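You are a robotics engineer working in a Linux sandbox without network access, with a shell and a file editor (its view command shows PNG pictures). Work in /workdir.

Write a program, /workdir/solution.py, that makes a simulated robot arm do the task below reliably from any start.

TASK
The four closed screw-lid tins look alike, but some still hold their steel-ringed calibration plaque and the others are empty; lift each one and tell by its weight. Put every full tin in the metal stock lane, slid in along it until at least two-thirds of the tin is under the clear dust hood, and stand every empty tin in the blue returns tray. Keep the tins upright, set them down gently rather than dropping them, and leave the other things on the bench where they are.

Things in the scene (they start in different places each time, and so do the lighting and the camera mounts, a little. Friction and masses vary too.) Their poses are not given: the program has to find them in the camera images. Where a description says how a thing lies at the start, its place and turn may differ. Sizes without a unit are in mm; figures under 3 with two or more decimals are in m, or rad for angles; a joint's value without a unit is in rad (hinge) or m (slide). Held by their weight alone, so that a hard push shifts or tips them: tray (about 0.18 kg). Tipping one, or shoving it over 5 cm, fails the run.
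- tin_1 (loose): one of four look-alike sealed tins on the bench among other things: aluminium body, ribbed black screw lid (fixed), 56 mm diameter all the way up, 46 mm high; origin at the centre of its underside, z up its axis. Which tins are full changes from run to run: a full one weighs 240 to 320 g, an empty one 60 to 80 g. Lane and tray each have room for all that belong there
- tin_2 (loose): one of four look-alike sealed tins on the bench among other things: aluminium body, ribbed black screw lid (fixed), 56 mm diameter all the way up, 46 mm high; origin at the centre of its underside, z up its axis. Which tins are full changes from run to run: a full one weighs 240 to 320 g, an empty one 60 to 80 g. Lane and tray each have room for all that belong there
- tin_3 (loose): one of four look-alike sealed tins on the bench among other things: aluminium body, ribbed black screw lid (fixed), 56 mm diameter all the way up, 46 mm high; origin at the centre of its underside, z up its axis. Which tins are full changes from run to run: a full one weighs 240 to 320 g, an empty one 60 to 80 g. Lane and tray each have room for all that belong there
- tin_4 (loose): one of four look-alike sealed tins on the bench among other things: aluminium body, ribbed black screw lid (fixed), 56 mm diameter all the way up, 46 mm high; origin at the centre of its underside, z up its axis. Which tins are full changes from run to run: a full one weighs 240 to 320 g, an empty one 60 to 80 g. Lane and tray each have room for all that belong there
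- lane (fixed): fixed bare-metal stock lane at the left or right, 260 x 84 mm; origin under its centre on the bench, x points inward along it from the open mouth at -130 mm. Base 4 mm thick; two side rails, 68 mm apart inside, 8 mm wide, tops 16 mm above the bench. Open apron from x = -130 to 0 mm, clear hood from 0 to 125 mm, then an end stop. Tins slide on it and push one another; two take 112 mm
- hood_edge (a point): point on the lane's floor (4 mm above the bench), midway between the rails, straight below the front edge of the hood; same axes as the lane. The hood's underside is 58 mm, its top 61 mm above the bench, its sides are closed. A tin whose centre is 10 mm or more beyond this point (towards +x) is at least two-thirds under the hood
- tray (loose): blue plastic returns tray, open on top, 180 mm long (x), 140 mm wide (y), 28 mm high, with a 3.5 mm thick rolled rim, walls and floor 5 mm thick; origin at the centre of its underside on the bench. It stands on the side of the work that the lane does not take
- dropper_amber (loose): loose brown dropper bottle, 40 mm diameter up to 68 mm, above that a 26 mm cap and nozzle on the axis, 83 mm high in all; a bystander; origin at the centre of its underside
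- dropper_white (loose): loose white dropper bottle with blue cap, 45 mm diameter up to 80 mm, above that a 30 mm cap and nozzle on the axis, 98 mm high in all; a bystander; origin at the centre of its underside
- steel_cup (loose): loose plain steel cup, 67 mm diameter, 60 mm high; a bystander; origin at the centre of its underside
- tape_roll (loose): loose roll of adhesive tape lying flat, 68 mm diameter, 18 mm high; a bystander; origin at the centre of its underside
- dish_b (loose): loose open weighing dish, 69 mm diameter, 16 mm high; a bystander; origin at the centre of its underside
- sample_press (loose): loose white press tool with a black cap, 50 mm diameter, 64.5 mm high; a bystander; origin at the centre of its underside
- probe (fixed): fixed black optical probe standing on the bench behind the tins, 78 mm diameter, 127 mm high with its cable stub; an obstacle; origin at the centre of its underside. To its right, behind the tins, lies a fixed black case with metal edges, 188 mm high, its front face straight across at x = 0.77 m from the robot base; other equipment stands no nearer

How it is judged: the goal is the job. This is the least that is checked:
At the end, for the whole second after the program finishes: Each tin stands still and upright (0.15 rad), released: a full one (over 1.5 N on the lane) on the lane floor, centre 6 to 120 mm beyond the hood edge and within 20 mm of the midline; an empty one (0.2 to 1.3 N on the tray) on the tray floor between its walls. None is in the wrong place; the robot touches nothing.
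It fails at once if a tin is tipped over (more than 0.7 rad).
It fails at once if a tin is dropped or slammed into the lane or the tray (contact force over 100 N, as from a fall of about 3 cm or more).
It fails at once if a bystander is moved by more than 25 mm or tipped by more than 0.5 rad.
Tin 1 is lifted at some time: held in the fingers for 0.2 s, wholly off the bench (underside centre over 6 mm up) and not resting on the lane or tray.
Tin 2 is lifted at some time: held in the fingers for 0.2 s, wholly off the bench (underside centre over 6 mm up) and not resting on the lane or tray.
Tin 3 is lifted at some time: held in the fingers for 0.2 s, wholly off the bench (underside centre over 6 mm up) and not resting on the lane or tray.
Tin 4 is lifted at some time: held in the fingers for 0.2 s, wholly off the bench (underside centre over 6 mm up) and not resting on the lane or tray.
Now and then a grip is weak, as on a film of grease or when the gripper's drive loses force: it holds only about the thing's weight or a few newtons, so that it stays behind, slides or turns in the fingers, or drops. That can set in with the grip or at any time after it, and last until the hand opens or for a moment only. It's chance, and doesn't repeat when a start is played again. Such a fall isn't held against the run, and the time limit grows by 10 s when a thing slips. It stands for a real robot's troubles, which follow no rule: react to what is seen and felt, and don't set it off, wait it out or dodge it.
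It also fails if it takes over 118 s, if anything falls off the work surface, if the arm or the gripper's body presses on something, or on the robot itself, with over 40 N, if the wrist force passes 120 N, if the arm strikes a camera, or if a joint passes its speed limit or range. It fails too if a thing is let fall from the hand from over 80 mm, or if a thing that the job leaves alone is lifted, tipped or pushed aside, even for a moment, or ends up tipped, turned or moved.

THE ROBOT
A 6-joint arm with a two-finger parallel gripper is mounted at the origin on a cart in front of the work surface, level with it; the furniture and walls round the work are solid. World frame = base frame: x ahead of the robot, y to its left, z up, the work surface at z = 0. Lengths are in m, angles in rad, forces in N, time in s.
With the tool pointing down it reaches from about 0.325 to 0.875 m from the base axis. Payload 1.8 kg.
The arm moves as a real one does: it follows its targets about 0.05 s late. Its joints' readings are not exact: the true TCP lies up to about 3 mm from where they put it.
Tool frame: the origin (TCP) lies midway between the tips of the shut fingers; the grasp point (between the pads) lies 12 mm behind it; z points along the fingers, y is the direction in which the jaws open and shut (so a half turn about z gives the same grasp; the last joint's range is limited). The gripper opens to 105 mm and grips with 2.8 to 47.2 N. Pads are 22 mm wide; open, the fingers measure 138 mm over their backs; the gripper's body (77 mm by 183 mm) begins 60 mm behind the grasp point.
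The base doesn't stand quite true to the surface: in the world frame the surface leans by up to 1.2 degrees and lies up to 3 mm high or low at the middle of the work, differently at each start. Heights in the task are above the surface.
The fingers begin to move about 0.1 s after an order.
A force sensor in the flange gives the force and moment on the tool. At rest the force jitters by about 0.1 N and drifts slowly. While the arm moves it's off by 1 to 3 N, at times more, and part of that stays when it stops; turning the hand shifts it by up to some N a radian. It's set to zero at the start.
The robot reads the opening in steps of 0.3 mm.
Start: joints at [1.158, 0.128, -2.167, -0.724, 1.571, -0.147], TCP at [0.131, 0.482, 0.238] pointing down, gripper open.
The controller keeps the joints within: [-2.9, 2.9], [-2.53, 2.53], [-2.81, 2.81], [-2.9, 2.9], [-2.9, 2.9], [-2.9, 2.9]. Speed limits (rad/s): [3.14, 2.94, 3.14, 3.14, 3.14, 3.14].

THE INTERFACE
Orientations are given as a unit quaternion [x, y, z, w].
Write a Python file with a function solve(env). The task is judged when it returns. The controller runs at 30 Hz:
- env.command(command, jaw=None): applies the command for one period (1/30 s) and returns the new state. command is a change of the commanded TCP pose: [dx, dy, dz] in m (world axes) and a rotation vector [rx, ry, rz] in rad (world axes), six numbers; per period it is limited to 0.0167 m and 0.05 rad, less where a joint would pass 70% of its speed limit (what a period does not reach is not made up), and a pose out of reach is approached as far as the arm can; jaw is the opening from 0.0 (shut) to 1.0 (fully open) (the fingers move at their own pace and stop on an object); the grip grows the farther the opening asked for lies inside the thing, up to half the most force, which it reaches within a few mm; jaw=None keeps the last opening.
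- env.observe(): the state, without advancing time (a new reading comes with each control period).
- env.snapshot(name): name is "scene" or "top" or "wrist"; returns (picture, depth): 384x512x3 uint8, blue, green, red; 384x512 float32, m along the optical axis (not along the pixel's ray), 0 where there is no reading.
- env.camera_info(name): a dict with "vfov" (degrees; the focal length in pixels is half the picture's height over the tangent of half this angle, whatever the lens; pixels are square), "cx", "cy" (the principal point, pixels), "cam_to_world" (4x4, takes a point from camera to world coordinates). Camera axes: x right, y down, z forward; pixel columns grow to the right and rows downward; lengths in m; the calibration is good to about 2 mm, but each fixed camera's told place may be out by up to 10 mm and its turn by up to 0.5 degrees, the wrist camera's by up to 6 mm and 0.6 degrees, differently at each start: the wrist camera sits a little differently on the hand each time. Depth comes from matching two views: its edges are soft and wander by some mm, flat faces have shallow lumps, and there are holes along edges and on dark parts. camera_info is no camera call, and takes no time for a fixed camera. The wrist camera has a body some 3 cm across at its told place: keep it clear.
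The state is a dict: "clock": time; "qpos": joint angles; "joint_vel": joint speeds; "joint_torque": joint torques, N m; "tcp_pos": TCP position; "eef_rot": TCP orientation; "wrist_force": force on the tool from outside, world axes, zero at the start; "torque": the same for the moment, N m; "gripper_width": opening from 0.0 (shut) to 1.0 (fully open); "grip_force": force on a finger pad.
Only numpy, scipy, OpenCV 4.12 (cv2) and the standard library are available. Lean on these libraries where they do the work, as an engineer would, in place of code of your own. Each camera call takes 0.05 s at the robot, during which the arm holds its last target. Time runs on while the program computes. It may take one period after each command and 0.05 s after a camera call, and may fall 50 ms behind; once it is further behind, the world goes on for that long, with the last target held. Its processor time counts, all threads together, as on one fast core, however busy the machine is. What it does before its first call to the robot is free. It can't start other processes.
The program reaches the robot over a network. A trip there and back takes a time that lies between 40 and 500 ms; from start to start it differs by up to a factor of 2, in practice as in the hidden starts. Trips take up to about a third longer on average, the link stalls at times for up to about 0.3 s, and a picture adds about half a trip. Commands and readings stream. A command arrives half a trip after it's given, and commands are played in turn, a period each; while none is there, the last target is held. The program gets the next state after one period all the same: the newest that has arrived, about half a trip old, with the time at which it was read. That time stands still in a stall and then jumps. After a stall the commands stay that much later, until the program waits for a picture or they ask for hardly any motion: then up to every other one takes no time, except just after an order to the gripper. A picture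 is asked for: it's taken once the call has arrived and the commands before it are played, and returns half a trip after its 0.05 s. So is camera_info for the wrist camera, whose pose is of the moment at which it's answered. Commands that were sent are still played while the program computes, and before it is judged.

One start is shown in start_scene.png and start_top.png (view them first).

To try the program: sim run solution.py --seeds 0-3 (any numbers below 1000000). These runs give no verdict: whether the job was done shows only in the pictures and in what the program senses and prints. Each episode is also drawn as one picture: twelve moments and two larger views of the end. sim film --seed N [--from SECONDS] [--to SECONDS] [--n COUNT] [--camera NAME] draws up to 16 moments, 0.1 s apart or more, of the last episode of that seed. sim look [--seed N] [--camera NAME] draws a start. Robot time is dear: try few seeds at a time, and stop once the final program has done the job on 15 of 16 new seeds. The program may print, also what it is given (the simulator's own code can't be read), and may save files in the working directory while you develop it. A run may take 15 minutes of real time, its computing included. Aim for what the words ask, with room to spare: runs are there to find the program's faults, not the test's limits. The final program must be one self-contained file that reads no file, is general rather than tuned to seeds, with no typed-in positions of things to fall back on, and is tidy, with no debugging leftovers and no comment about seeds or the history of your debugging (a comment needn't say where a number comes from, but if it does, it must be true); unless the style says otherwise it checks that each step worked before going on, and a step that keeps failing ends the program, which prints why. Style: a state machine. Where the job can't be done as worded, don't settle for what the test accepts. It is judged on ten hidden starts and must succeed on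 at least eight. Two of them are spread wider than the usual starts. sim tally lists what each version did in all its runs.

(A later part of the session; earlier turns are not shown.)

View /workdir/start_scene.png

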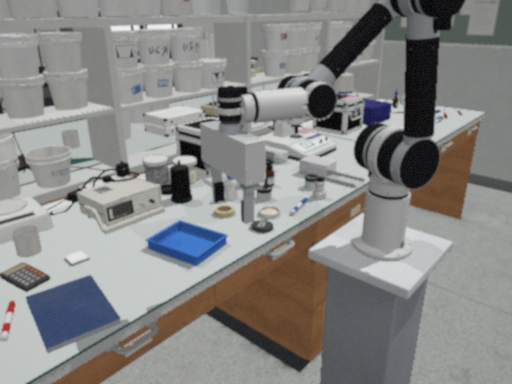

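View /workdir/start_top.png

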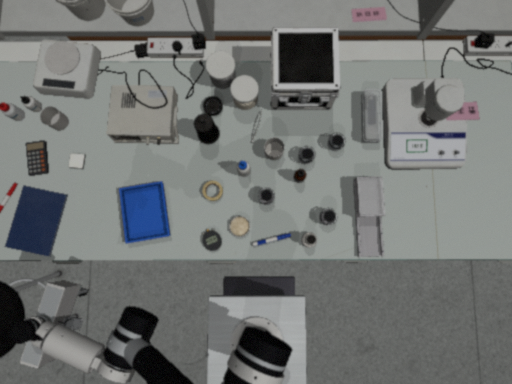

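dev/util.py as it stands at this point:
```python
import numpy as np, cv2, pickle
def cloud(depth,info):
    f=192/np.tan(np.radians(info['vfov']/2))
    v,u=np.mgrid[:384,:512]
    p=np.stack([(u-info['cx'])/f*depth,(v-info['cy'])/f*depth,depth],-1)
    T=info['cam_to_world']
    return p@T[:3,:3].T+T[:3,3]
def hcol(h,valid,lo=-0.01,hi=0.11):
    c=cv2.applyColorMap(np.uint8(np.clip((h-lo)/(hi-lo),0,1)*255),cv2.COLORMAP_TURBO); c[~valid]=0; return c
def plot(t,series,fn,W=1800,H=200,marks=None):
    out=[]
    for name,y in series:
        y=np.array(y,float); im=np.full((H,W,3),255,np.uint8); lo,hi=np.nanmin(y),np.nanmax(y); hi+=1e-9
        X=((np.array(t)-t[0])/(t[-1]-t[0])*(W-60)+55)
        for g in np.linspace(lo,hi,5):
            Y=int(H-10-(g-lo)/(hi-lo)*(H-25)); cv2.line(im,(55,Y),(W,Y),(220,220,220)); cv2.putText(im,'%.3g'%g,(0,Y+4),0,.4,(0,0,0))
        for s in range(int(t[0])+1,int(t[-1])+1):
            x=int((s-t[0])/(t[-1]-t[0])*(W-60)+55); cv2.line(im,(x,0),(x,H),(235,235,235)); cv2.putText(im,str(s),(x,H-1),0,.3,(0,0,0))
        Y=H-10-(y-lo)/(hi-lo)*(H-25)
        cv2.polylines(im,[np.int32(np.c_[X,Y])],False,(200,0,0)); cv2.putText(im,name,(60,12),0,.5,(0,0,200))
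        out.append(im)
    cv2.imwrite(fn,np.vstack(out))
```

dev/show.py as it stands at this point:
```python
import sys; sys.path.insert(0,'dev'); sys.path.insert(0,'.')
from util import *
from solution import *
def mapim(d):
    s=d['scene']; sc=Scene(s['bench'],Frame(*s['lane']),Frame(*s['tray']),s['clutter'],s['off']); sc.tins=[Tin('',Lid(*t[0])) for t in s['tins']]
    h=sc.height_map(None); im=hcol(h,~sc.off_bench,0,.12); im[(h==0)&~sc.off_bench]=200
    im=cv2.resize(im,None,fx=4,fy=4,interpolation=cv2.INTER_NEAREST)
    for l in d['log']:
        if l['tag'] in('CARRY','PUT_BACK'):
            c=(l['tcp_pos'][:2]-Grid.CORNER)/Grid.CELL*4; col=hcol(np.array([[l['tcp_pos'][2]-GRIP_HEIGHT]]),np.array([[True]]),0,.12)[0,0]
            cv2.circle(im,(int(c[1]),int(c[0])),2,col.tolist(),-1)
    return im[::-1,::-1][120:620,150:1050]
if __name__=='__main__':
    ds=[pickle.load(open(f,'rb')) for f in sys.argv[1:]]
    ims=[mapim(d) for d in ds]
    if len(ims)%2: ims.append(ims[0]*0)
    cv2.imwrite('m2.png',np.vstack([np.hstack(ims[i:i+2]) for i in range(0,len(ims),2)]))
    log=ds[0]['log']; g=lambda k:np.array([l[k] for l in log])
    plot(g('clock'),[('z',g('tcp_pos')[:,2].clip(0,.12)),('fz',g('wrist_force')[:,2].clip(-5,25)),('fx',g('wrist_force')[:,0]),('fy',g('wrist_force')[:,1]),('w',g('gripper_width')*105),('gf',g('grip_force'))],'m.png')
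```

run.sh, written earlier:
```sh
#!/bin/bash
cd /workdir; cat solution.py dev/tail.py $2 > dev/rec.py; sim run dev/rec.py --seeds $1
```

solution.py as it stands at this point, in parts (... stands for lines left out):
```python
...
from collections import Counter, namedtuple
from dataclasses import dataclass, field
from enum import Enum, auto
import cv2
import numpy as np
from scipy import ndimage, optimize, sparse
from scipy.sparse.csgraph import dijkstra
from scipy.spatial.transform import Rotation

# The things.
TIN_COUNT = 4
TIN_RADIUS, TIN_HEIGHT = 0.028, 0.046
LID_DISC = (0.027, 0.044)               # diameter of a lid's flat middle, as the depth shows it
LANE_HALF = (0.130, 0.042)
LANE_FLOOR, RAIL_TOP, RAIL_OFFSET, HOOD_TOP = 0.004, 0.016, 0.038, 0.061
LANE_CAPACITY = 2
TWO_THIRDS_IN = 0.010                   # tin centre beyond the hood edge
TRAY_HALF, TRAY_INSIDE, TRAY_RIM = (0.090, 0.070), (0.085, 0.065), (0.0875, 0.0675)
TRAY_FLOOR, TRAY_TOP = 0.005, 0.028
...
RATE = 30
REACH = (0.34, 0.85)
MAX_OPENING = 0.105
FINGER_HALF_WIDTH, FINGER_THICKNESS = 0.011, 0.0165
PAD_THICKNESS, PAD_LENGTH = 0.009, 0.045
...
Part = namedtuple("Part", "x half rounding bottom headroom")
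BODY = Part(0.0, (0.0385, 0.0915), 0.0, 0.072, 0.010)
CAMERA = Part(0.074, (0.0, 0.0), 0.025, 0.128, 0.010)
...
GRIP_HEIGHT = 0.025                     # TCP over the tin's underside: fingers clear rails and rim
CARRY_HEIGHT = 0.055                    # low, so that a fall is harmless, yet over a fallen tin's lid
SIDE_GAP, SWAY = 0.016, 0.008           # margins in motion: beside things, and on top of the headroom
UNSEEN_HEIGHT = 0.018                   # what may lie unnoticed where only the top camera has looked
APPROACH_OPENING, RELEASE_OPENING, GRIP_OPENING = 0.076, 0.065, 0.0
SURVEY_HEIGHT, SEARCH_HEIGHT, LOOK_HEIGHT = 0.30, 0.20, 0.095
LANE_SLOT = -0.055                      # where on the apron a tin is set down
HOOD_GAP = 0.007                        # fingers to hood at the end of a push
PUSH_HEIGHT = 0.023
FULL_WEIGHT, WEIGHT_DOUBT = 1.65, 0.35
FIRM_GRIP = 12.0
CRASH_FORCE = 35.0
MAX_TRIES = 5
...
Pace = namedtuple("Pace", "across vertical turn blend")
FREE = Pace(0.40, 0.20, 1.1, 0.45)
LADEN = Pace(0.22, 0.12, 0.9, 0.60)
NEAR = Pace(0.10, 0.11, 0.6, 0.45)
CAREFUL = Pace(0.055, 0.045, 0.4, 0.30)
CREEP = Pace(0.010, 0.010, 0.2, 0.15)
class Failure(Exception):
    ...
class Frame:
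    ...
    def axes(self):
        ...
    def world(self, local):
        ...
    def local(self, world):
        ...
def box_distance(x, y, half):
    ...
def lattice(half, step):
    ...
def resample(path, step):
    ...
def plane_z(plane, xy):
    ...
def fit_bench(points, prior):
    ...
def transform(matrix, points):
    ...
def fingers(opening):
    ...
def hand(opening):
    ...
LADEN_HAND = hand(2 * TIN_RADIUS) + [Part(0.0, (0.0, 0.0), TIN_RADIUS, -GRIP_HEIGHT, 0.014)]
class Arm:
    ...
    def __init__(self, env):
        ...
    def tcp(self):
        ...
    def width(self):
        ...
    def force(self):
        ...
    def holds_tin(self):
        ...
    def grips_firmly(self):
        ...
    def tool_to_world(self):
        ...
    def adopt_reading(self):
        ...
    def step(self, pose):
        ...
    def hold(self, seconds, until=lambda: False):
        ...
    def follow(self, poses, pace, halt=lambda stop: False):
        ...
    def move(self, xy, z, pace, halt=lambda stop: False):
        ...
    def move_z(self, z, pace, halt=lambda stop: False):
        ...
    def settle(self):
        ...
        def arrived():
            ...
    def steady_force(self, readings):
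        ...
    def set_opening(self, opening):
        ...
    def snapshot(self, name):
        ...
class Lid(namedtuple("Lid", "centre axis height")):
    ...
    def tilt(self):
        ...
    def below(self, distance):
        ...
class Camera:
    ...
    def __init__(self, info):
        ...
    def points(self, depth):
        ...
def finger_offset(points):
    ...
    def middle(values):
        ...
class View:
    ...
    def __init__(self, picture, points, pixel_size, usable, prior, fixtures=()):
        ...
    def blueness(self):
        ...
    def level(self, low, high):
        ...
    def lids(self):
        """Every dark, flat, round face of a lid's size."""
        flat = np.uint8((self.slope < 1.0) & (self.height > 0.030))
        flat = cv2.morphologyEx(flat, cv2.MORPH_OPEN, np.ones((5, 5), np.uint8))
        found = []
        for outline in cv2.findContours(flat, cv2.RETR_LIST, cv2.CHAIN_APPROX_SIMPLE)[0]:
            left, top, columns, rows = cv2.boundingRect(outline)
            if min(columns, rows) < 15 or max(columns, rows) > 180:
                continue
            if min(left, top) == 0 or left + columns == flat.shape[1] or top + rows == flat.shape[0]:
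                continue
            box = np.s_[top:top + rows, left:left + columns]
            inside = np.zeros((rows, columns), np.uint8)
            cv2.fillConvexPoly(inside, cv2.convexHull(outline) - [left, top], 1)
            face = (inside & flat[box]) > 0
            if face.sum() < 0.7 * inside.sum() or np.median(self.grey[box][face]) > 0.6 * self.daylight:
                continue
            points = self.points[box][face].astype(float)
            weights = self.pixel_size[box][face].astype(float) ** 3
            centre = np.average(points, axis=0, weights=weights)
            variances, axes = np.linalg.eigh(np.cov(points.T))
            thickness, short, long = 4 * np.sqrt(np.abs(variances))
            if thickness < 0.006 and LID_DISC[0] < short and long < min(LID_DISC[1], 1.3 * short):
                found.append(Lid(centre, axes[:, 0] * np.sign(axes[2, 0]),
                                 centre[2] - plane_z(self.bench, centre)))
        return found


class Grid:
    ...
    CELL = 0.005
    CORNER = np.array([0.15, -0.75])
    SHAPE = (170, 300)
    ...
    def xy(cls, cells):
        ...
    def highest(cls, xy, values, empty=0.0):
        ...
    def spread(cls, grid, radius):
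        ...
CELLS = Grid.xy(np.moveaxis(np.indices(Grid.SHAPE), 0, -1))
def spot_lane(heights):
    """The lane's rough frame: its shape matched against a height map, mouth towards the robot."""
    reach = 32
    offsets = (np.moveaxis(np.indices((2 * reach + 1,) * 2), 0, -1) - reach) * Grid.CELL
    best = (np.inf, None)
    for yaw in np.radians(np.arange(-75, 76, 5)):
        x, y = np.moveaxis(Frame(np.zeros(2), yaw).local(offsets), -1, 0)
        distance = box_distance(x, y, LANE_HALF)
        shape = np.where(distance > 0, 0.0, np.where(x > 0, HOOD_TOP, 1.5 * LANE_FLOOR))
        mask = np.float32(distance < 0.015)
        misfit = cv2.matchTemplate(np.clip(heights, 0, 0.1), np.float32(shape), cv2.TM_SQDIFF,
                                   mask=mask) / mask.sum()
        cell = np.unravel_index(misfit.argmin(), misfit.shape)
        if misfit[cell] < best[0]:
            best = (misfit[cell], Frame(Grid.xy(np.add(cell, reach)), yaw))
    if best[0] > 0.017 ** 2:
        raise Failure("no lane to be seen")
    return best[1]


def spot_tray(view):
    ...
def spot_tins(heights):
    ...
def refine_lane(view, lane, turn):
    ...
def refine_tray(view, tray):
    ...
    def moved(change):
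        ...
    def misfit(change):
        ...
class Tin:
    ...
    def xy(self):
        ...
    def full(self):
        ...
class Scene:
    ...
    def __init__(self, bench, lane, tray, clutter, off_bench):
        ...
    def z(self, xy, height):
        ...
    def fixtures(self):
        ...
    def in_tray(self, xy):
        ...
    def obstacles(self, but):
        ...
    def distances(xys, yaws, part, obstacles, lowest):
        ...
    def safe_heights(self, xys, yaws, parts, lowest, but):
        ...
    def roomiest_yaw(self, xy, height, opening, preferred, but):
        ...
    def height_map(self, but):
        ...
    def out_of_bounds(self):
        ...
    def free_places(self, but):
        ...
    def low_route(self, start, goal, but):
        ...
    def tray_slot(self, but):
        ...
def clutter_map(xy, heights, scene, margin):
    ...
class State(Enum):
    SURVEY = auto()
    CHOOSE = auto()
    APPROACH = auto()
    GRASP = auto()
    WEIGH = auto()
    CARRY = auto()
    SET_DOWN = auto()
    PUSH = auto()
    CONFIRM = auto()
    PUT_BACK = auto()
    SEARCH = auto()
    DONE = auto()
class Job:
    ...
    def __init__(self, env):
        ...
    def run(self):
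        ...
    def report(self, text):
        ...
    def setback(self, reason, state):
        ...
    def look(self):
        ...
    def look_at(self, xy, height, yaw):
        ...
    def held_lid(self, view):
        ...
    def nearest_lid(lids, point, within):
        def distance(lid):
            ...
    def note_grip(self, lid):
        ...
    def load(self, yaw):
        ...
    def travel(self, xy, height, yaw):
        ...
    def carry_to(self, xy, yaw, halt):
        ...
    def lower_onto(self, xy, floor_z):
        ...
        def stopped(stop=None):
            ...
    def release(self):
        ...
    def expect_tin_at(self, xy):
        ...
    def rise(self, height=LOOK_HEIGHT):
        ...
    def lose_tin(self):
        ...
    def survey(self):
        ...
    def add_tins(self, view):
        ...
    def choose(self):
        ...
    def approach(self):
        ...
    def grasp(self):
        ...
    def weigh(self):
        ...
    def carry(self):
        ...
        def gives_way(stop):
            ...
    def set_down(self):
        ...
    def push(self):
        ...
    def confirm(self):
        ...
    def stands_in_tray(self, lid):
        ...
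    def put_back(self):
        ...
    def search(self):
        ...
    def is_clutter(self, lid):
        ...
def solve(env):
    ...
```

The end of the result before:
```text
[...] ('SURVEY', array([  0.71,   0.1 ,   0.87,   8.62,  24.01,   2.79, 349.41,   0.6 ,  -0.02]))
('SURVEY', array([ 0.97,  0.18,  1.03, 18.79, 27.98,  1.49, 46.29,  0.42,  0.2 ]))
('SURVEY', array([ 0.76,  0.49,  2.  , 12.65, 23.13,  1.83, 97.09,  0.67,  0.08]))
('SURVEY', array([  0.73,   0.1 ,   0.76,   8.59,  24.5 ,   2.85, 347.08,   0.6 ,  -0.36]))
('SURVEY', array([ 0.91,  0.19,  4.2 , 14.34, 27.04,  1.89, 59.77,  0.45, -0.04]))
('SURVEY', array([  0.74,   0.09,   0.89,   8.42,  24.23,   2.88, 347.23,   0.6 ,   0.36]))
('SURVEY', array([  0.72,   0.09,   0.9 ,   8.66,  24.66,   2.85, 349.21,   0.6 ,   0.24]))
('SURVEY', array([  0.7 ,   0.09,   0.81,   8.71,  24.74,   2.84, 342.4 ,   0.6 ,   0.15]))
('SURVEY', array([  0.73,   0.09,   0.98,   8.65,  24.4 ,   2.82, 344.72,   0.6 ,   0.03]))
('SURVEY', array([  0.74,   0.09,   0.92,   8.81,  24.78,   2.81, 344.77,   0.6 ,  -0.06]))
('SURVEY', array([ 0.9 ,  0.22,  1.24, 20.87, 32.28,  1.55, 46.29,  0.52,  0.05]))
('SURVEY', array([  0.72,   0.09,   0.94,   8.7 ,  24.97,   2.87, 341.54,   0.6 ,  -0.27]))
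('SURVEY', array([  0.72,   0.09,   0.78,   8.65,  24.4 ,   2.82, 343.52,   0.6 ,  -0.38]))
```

```bash
cd /workdir; python3 - <<'E'
s=open('solution.py').read()
def rep(a,b):
    global s
    assert s.count(a)==1,(s.count(a),a)
    s=s.replace(a,b)
rep("LID_DISC = (0.027, 0.044)               # diameter of a lid's flat middle, as the depth shows it","LID_DISC = (0.030, 0.042)               # bounds on the diameter of a lid's flat middle")
rep('''            thickness, short, long = 4 * np.sqrt(np.abs(variances))
''','''            blurred_edge = 4.5 * np.median(self.pixel_size[box][face])
            thickness, short, long = 4 * np.sqrt(np.abs(variances)) + [0, blurred_edge, blurred_edge]
''')
rep("> 0.6 * self.daylight","> 0.7 * self.daylight")
rep("best[0] > 0.017 ** 2","best[0] > 0.02 ** 2")
open('solution.py','w').write(s)
E
cat > dev/faults.py <<'E'

# faults: dict(when=callable(job,tag,t_in_state), jaw=mm, n=periods)
class _Inj:
    def __init__(s,faults): s.f=faults; s.left=0; s.tag=None; s.t=0; s.cur=None
    def __call__(s,r,jaw):
        if r.tag!=s.tag: s.tag=r.tag; s.t=0
        s.t+=1/30; job=r.job
        if s.left<=0 and job.in_hand is not None:
            for f in s.f:
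                if f['when'](job,r.tag,s.t):
                    s.f.remove(f); s.cur=f; s.left=f['n']; job.report('INJECT '+f['name']); break
        if s.left>0:
            s.left-=1
            if jaw>0.1: s.left=0; return jaw
            return s.cur['jaw']/105
        return jaw
def _rim(j): return abs(box_distance(*j.scene.tray.local(j.arm.pose[:2]),TRAY_RIM)-0.0)<0.008
def _rail(j): p=j.scene.lane.local(j.arm.pose[:2]); return abs(abs(p[1])-.04)<.006 and -.13<p[0]<0
F=dict(
 stay=dict(name='stays behind',when=lambda j,g,t:g=='WEIGH',jaw=58,n=30),
 mid=dict(name='mid carry',when=lambda j,g,t:g=='CARRY' and t>.9,jaw=59,n=6),
 weak=dict(name='weak',when=lambda j,g,t:g=='CARRY' and t>.4,jaw=55.5,n=300),
 rim=dict(name='rim',when=lambda j,g,t:g=='CARRY' and _rim(j),jaw=59,n=6),
 rail=dict(name='rail',when=lambda j,g,t:g=='CARRY' and _rail(j),jaw=59,n=6),
 lane=dict(name='lane descent',when=lambda j,g,t:g=='SET_DOWN' and t>.35 and j.tin.full,jaw=59,n=5),
 tray=dict(name='tray descent',when=lambda j,g,t:g=='SET_DOWN' and t>.35 and not j.tin.full,jaw=59,n=5),
)
E
(cat dev/faults.py; echo "HOOK=_Inj([F[k] for k in ('stay','mid','lane','tray')])") > dev/f1.py
(cat dev/faults.py; echo "HOOK=_Inj([F[k] for k in ('weak','rail','rim')])") > dev/f2.py
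dev/run.sh 9 dev/f1.py; dev/run.sh 10 dev/f2.py
```

```text
seed 9: ran (35.43 s, 0.37 s of it while the program computed)
  peaks (forces smoothed over 0.04 s; joint_speed as a share of its limit): {'wrist_N': 1.74, 'joint_speed': 0.38}
  printed:
    [ 15.2 s] tin 3: INJECT stays behind
    [ 17.6 s] tin 3: the tin has slipped out of the fingers; going to SEARCH
    [ 25.8 s] tin 3: weighs 0.68 N
    [ 26.7 s] tin 3: INJECT mid carry
    [ 27.9 s] tin 3: the tin has slipped out of the fingers; going to SEARCH
    [ 34.0 s] tin 3: stopped: tin 3 is not to be found standing anywhere near where it was lost
    data/r_21453279.pkl SURVEY@0.0 CHOOSE@9.3 APPROACH@9.3 GRASP@12.6 WEIGH@15.2 SEARCH@17.6 APPROACH@19.6 GRASP@20.9 WEIGH@23.4 CARRY@25.8 SEARCH@27.9
seed 9 drawn, picture: /workdir/pics/film_12_9.png
1 run
seed 10: ran (49.79 s, 0.43 s of it while the program computed)
  peaks (forces smoothed over 0.04 s; joint_speed as a share of its limit): {'wrist_N': 7.1, 'joint_speed': 0.43}
  printed:
    [ 18.2 s] tin 3: weighs 2.44 N
    [ 18.7 s] tin 3: INJECT weak
    [ 31.2 s] tin 3: full, in the lane with its centre 21 mm beyond the hood's edge
    [ 38.5 s] tin 4: weighs 1.10 N
    [ 40.9 s] tin 4: INJECT rim
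    [ 42.1 s] tin 4: the tin has slipped out of the fingers; going to SEARCH
    [ 48.3 s] tin 4: stopped: tin 4 is not to be found standing anywhere near where it was lost
    data/r_21460119.pkl SURVEY@0.0 CHOOSE@9.1 APPROACH@9.1 GRASP@13.2 WEIGH@15.7 CARRY@18.2 SET_DOWN@20.6 PUSH@25.3 CONFIRM@29.7 CHOOSE@31.2 APPROACH@31.2 GRASP@33.6 WEIGH@36.0 CARRY@38.5 SEARCH@42.1
seed 10 drawn, picture: /workdir/pics/film_13_10.png
1 run
```

```bash
cd /workdir; cat > dev/pics.py <<'E'
import sys; sys.path.insert(0,'dev')
from util import *
d=pickle.load(open(sys.argv[1],'rb')); a,b=map(float,sys.argv[2:4])
ims=[]
for p in d['pics']:
    if a<p['s']['clock']<b:
        im=p['im'].copy(); cv2.putText(im,'%s %.1f'%(p['tag'],p['s']['clock']),(5,20),0,.6,(0,0,255),2); ims.append(im)
while len(ims)%4: ims.append(ims[0]*0)
cv2.imwrite(sys.argv[4],np.vstack([np.hstack(ims[i:i+4]) for i in range(0,len(ims),4)]))
E
python3 dev/pics.py data/r_21453279.pkl 0.9 99 m.png; python3 dev/pics.py data/r_21460119.pkl 41 99 m2.png; sim film --seed 9 --from 26.7 --to 28.2 --n 16 --camera wrist; python3 - <<'E'
import pickle,numpy as np,cv2
for f,a,b in(('21453279',26.6,28),('21460119',18.6,20),('21460119',40.8,42.2)):
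  d=pickle.load(open('/workdir/data/r_%s.pkl'%f,'rb'))
  for l in d['log'][::2]:
    if a<l['clock']<b: print(l['tag'],round(l['clock'],2),(l['cmd'][:3]*1e3).round(0),(l['tcp_pos']*1e3).round(0),l['wrist_force'].round(1),round(l['gripper_width']*105,1),round(l['grip_force'],1))
E
```

View /workdir/m.png

View /workdir/m2.png

```text
picture: /workdir/pics/part_0_9.png
CARRY 26.67 [ 394. -328.   78.] [ 416. -284.   61.] [-4.5 -1.4 -1.6] 55.3 23.6
CARRY 26.73 [ 393. -342.   80.] [ 407. -292.   66.] [-5.1 -0.1 -4.2] 55.3 23.6
CARRY 26.8 [ 393. -356.   81.] [ 400. -302.   72.] [-3.9 -3.4 -0.5] 55.3 23.6
CARRY 26.85 [ 393. -371.   81.] [ 394. -309.   73.] [-4.4  1.3 -2.1] 55.3 23.6
CARRY 26.94 [ 393. -386.   81.] [ 391. -327.   77.] [-4.5 -1.2  0.6] 55.3 23.6
CARRY 27.0 [ 393. -400.   81.] [ 390. -340.   80.] [-3.5 -0.6 -0.3] 55.3 23.6
CARRY 27.07 [ 393. -414.   80.] [ 391. -355.   83.] [-1.7 -2.2 -0.6] 55.3 23.6
CARRY 27.14 [ 393. -427.   80.] [ 391. -372.   84.] [-3.  -2.1 -1.2] 58.1 0.0
CARRY 27.18 [ 393. -438.   81.] [ 391. -381.   84.] [-1.6 -1.9 -1. ] 58.7 0.0
CARRY 27.26 [ 394. -446.   81.] [ 391. -397.   83.] [-4.1 -0.4 -0.4] 59.0 0.0
CARRY 27.33 [ 394. -451.   81.] [ 391. -413.   83.] [-3.9 -0.9 -0.5] 53.8 0.0
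CARRY 27.41 [ 394. -454.   82.] [ 392. -427.   82.] [-2.4 -3.3 -1.2] 41.4 0.0
CARRY 27.46 [ 394. -455.   82.] [ 392. -435.   82.] [-2.9 -2.6 -0.3] 32.1 0.0
CARRY 27.54 [ 394. -455.   82.] [ 392. -444.   83.] [-3.7 -2.3 -0.7] 16.4 0.0
CARRY 27.59 [ 394. -455.   82.] [ 393. -448.   83.] [-2.8 -1.9 -0.3] 7.1 0.0
CARRY 27.66 [ 394. -455.   82.] [ 393. -452.   83.] [-2.9 -1.9 -0.4] 1.9 0.0
CARRY 27.72 [ 394. -455.   82.] [ 394. -453.   83.] [-3.2 -1.2 -0.7] 0.6 0.0
CARRY 27.8 [ 394. -455.   82.] [ 394. -453.   83.] [-3.2 -1.3 -0.7] 0.3 0.0
CARRY 27.85 [ 394. -455.   82.] [ 394. -453.   83.] [-3.1 -1.1 -0.9] 0.3 0.0
CARRY 27.94 [ 394. -455.   82.] [ 394. -454.   83.] [-3.2 -1.6 -0.8] 0.3 0.0
SEARCH 27.99 [ 394. -455.   82.] [ 394. -454.   83.] [-3.7 -1.8 -0.6] 0.3 0.0
CARRY 18.62 [ 446. -100.   63.] [ 446. -100.   57.] [ 2.8 -0.1 -2.6] 55.3 23.6
CARRY 18.68 [ 446. -100.   68.] [ 446. -100.   57.] [ 3.  -0.3 -3.1] 55.3 23.6
CARRY 18.75 [ 446. -100.   74.] [446. -99.  56.] [ 2.9  0.5 -3.6] 55.3 23.6
CARRY 18.82 [444. -99.  82.] [444. -99.  56.] [ 2.4  0.3 -4.1] 55.3 23.6
CARRY 18.88 [441. -98.  90.] [444. -99.  57.] [ 3.   0.8 -3.8] 55.3 23.6
CARRY 18.95 [436. -97.  97.] [444. -99.  64.] [ 3.1 -0.5 -2.9] 55.3 23.6
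CARRY 19.02 [429. -98. 105.] [444. -99.  72.] [ 3.   0.8 -3.4] 55.3 23.6
CARRY 19.08 [ 421. -100.  112.] [444. -98.  80.] [ 3.3  0.7 -3.2] 55.3 23.6
CARRY 19.15 [ 413. -105.  120.] [441. -97.  88.] [ 2.6  0.2 -3.9] 55.3 23.6
CARRY 19.22 [ 405. -112.  127.] [437. -96.  96.] [ 2.8 -1.4 -4. ] 55.3 23.6
CARRY 19.28 [ 398. -121.  133.] [430. -94. 104.] [ 2.4  1.6 -1.9] 55.3 23.6
CARRY 19.33 [ 392. -131.  139.] [424. -94. 109.] [ 3.   1.1 -4. ] 55.3 16.6
CARRY 19.43 [ 386. -142.  143.] [ 412. -100.  119.] [ 3.4  1.3 -1.8] 55.6 6.0
CARRY 19.48 [ 382. -153.  146.] [ 406. -106.  126.] [ 2.5  0.8 -1.1] 55.6 5.8
CARRY 19.54 [ 378. -164.  147.] [ 400. -114.  132.] [ 1.8  0.9 -1.6] 55.6 5.7
CARRY 19.58 [ 375. -176.  147.] [ 396. -121.  136.] [ 2.2  1.8 -2.4] 55.6 5.7
CARRY 19.68 [ 374. -187.  147.] [ 389. -135.  144.] [ 3.   2.7 -1.5] 55.6 5.7
CARRY 19.76 [ 373. -199.  147.] [ 383. -146.  146.] [ 3.   1.9 -2.5] 55.6 5.7
CARRY 19.82 [ 373. -211.  147.] [ 378. -155.  147.] [1.9 1.  0.5] 55.6 5.7
CARRY 19.88 [ 373. -223.  147.] [ 374. -164.  146.] [ 2.2  2.4 -1.9] 55.6 5.7
CARRY 19.95 [ 373. -235.  146.] [ 372. -177.  147.] [ 1.8 -0.7 -2.4] 55.6 5.7
CARRY 19.98 [ 373. -247.  144.] [ 371. -183.  148.] [ 1.5 -2.  -2.4] 55.6 5.7
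CARRY 40.86 [449. 261.  78.] [489. 223.  58.] [ 1.2 -0.4 -0.3] 55.3 23.6
CARRY 40.91 [442. 274.  80.] [480. 228.  61.] [ 0.9 -0.7 -1.7] 55.3 23.6
CARRY 40.99 [435. 287.  80.] [467. 238.  67.] [-1.8 -0.9 -1.1] 55.3 23.6
CARRY 41.05 [429. 300.  80.] [460. 246.  71.] [-1.   0.3 -0.1] 55.3 23.6
CARRY 41.12 [422. 313.  80.] [453. 258.  76.] [-0.5  0.4 -1. ] 55.3 23.6
CARRY 41.19 [415. 326.  79.] [446. 272.  79.] [ 0.4 -1.  -0.9] 55.3 23.6
CARRY 41.25 [409. 338.  79.] [438. 283.  78.] [ 0.5 -1.3  0.1] 55.3 23.6
CARRY 41.31 [402. 348.  79.] [430. 293.  77.] [-0.8 -0.5 -1.3] 55.9 0.0
CARRY 41.38 [396. 357.  79.] [422. 308.  78.] [-1.6 -1.2 -1.6] 58.4 0.0
CARRY 41.44 [392. 363.  80.] [417. 319.  79.] [0.2 0.2 0.5] 58.7 0.0
CARRY 41.52 [389. 367.  81.] [410. 333.  79.] [ 0.4  0.6 -0.4] 57.5 0.0
CARRY 41.58 [387. 369.  81.] [403. 345.  79.] [ 0.3 -1.4 -0.8] 48.5 0.0
CARRY 41.64 [387. 370.  81.] [397. 353.  79.] [-0.7 -2.2 -1.8] 38.3 0.0
CARRY 41.71 [387. 370.  81.] [392. 361.  79.] [ 1.6  0.1 -0.2] 26.0 0.0
CARRY 41.79 [387. 370.  81.] [388. 367.  79.] [ 0.4  0.4 -1.1] 10.2 0.0
CARRY 41.84 [387. 370.  81.] [386. 369.  79.] [ 0.  -0.1 -0.2] 3.7 0.0
CARRY 41.91 [387. 370.  81.] [386. 370.  79.] [-0.1  0.  -0.3] 0.9 0.0
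CARRY 41.98 [387. 370.  81.] [386. 370.  79.] [ 0.3 -0.3 -0.2] 0.3 0.0
CARRY 42.03 [387. 370.  81.] [386. 370.  79.] [-0.1  0.  -0.1] 0.3 0.0
CARRY 42.11 [387. 370.  81.] [386. 370.  80.] [ 0.5 -0.  -0.3] 0.3 0.0
SEARCH 42.19 [387. 370.  81.] [386. 370.  81.] [ 0.   0.4 -0.5] 0.3 0.0
```

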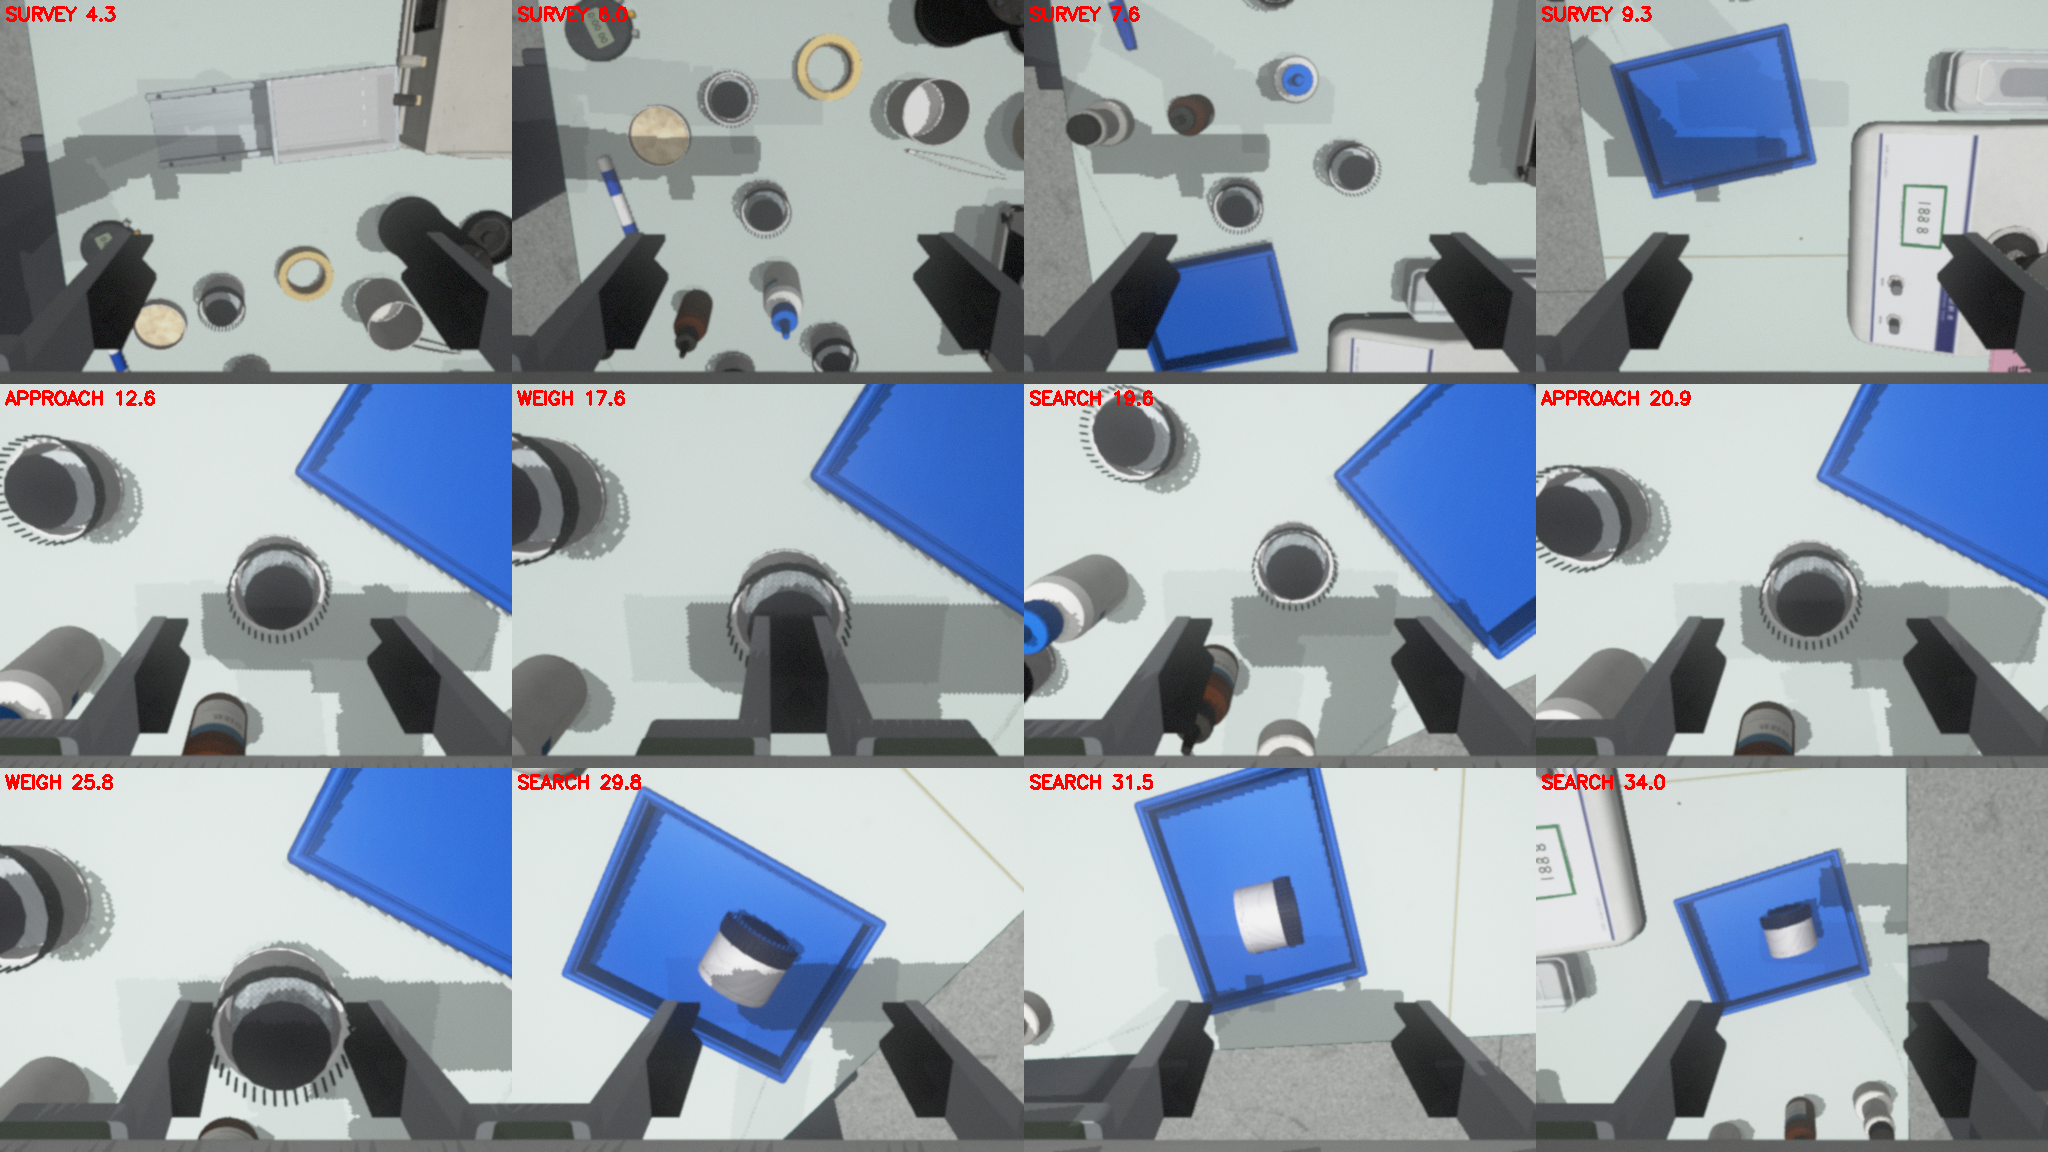

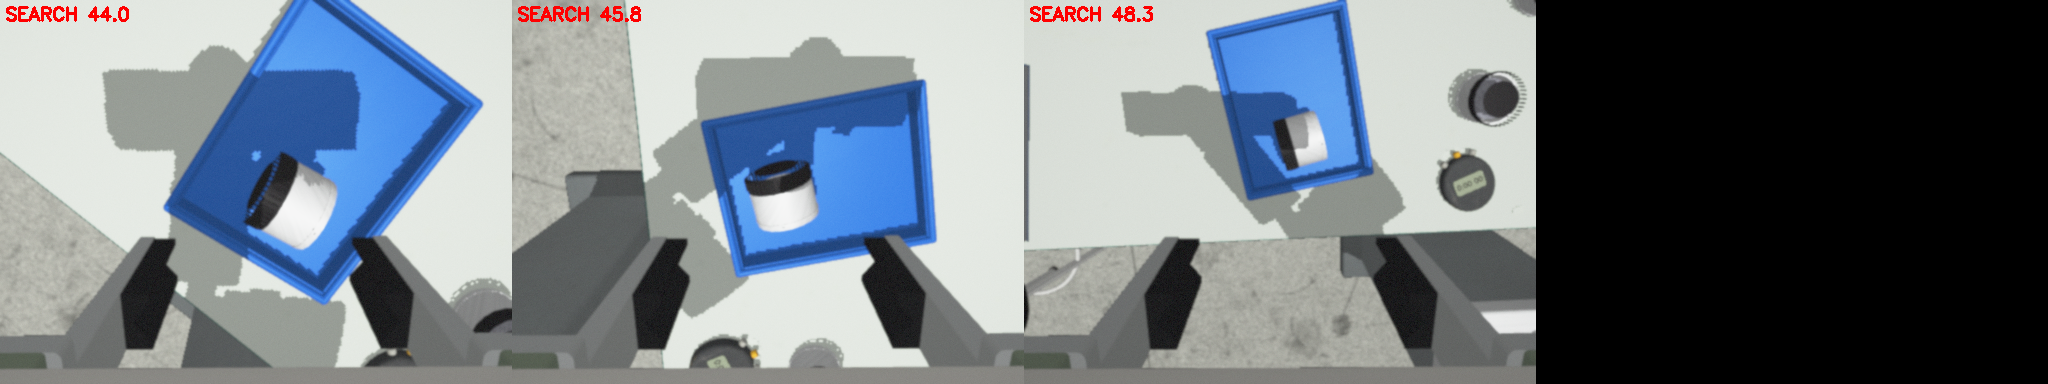

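```bash
cd /workdir; cat >> dev/faults.py <<'E'
def _clear(j): return j.arm.pose[2]<.064 and box_distance(*j.scene.tray.local(j.arm.pose[:2]),TRAY_HALF)>.09 and box_distance(*j.scene.lane.local(j.arm.pose[:2]),LANE_HALF)>.07
F['mid']['when']=lambda j,g,t:g=='CARRY' and t>.6 and _clear(j)
F['weak']['when']=lambda j,g,t:g=='CARRY' and t>.03 and _clear(j)
E
(cat dev/faults.py; echo "HOOK=_Inj([F[k] for k in ('mid','lane','tray')])") > dev/f1.py
(cat dev/faults.py; echo "HOOK=_Inj([F[k] for k in ('weak','rail')])") > dev/f2.py
dev/run.sh 2 dev/f1.py; dev/run.sh 1 dev/f2.py; python3 dev/show.py data/r_21460119.pkl data/r_21453279.pkl
```

View /workdir/m2.png

```text
seed 2: ran (52.34 s, 0.37 s of it while the program computed)
  peaks (forces smoothed over 0.04 s; joint_speed as a share of its limit): {'wrist_N': 63.41, 'joint_speed': 0.41}
  printed:
    [ 16.1 s] tin 4: weighs 0.82 N
    [ 16.8 s] tin 4: INJECT mid carry
    [ 18.1 s] tin 4: the tin has slipped out of the fingers; going to SEARCH
    [ 28.6 s] tin 4: weighs 0.55 N
    [ 33.3 s] tin 4: INJECT tray descent
    [ 34.4 s] tin 4: the tin has slipped out of the fingers; going to SEARCH
    [ 37.6 s] tin 4: empty, standing in the tray
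    [ 44.9 s] tin 1: weighs 2.82 N
    [ 49.1 s] tin 1: INJECT lane descent
    [ 50.2 s] tin 1: the tin has slipped out of the fingers; going to SEARCH
    [ 50.8 s] tin 1: stopped: the hand ran into something
    data/r_21470652.pkl SURVEY@0.0 CHOOSE@8.9 APPROACH@8.9 GRASP@11.6 WEIGH@13.9 CARRY@16.1 SEARCH@18.1 APPROACH@21.5 GRASP@23.8 WEIGH@26.3 CARRY@28.6 SET_DOWN@32.6 SEARCH@34.4 CHOOSE@37.6 APPROACH@37.6 GRASP@40.2 WEIGH@42.5 CARRY@44.9 SET_DOWN@48.5 SEARCH@50.2
seed 2 drawn, picture: /workdir/pics/film_14_2.png
1 run
seed 1: ran (115.47 s, 0.68 s of it while the program computed)
  peaks (forces smoothed over 0.04 s; joint_speed as a share of its limit): {'wrist_N': 12.85, 'joint_speed': 0.5}
  printed:
    [ 17.0 s] tin 4: weighs 2.81 N
    [ 17.5 s] tin 4: INJECT weak
    [ 19.6 s] tin 4: the grip has gone weak; going to PUT_BACK
    [ 30.0 s] tin 4: weighs 2.86 N
    [ 31.9 s] tin 4: INJECT rail
    [ 33.0 s] tin 4: the tin has slipped out of the fingers; going to SEARCH
    [ 41.9 s] tin 4: weighs 2.62 N
    [ 52.2 s] tin 4: full, in the lane with its centre 21 mm beyond the hood's edge
    [ 59.1 s] tin 1: weighs 0.77 N
    [ 69.0 s] tin 1: empty, standing in the tray
    [ 76.3 s] tin 2: the tin slides or leans in the fingers; going to PUT_BACK
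    [ 86.0 s] tin 2: weighs 2.71 N
    [ 98.6 s] tin 2: full, in the lane with its centre 21 mm beyond the hood's edge
    [105.7 s] tin 3: weighs 1.25 N
    [113.9 s] tin 3: empty, standing in the tray
    [113.9 s] all sorted
    data/r_21485303.pkl SURVEY@0.0 CHOOSE@9.5 APPROACH@9.5 GRASP@11.9 WEIGH@14.5 CARRY@17.0 PUT_BACK@19.6 APPROACH@23.7 GRASP@24.8 WEIGH@27.4 CARRY@30.0 SET_DOWN@32.4 SEARCH@33.0 APPROACH@35.2 GRASP@36.8 WEIGH@39.3 CARRY@41.9 SET_DOWN@42.6 PUSH@46.3 CONFIRM@50.6 CHOOSE@52.2 APPROACH@52.2 GRASP@54.1 WEIGH@56.6 CARRY@59.1 SET_DOWN@62.6 CONFIRM@67.5 CHOOSE@69.0 APPROACH@69.0 GRASP@71.2 WEIGH@73.8 PUT_BACK@76.3 APPROACH@79.8 GRASP@80.9 WEIGH@83.4 CARRY@86.0 SET_DOWN@89.1 PUSH@92.7 CONFIRM@97.0 CHOOSE@98.6 APPROACH@98.6 GRASP@100.8 WEIGH@103.2 CARRY@105.7 SET_DOWN@108.6 CONFIRM@112.5 CHOOSE@113.9
seed 1 drawn, picture: /workdir/pics/film_15_1.png
1 run
```

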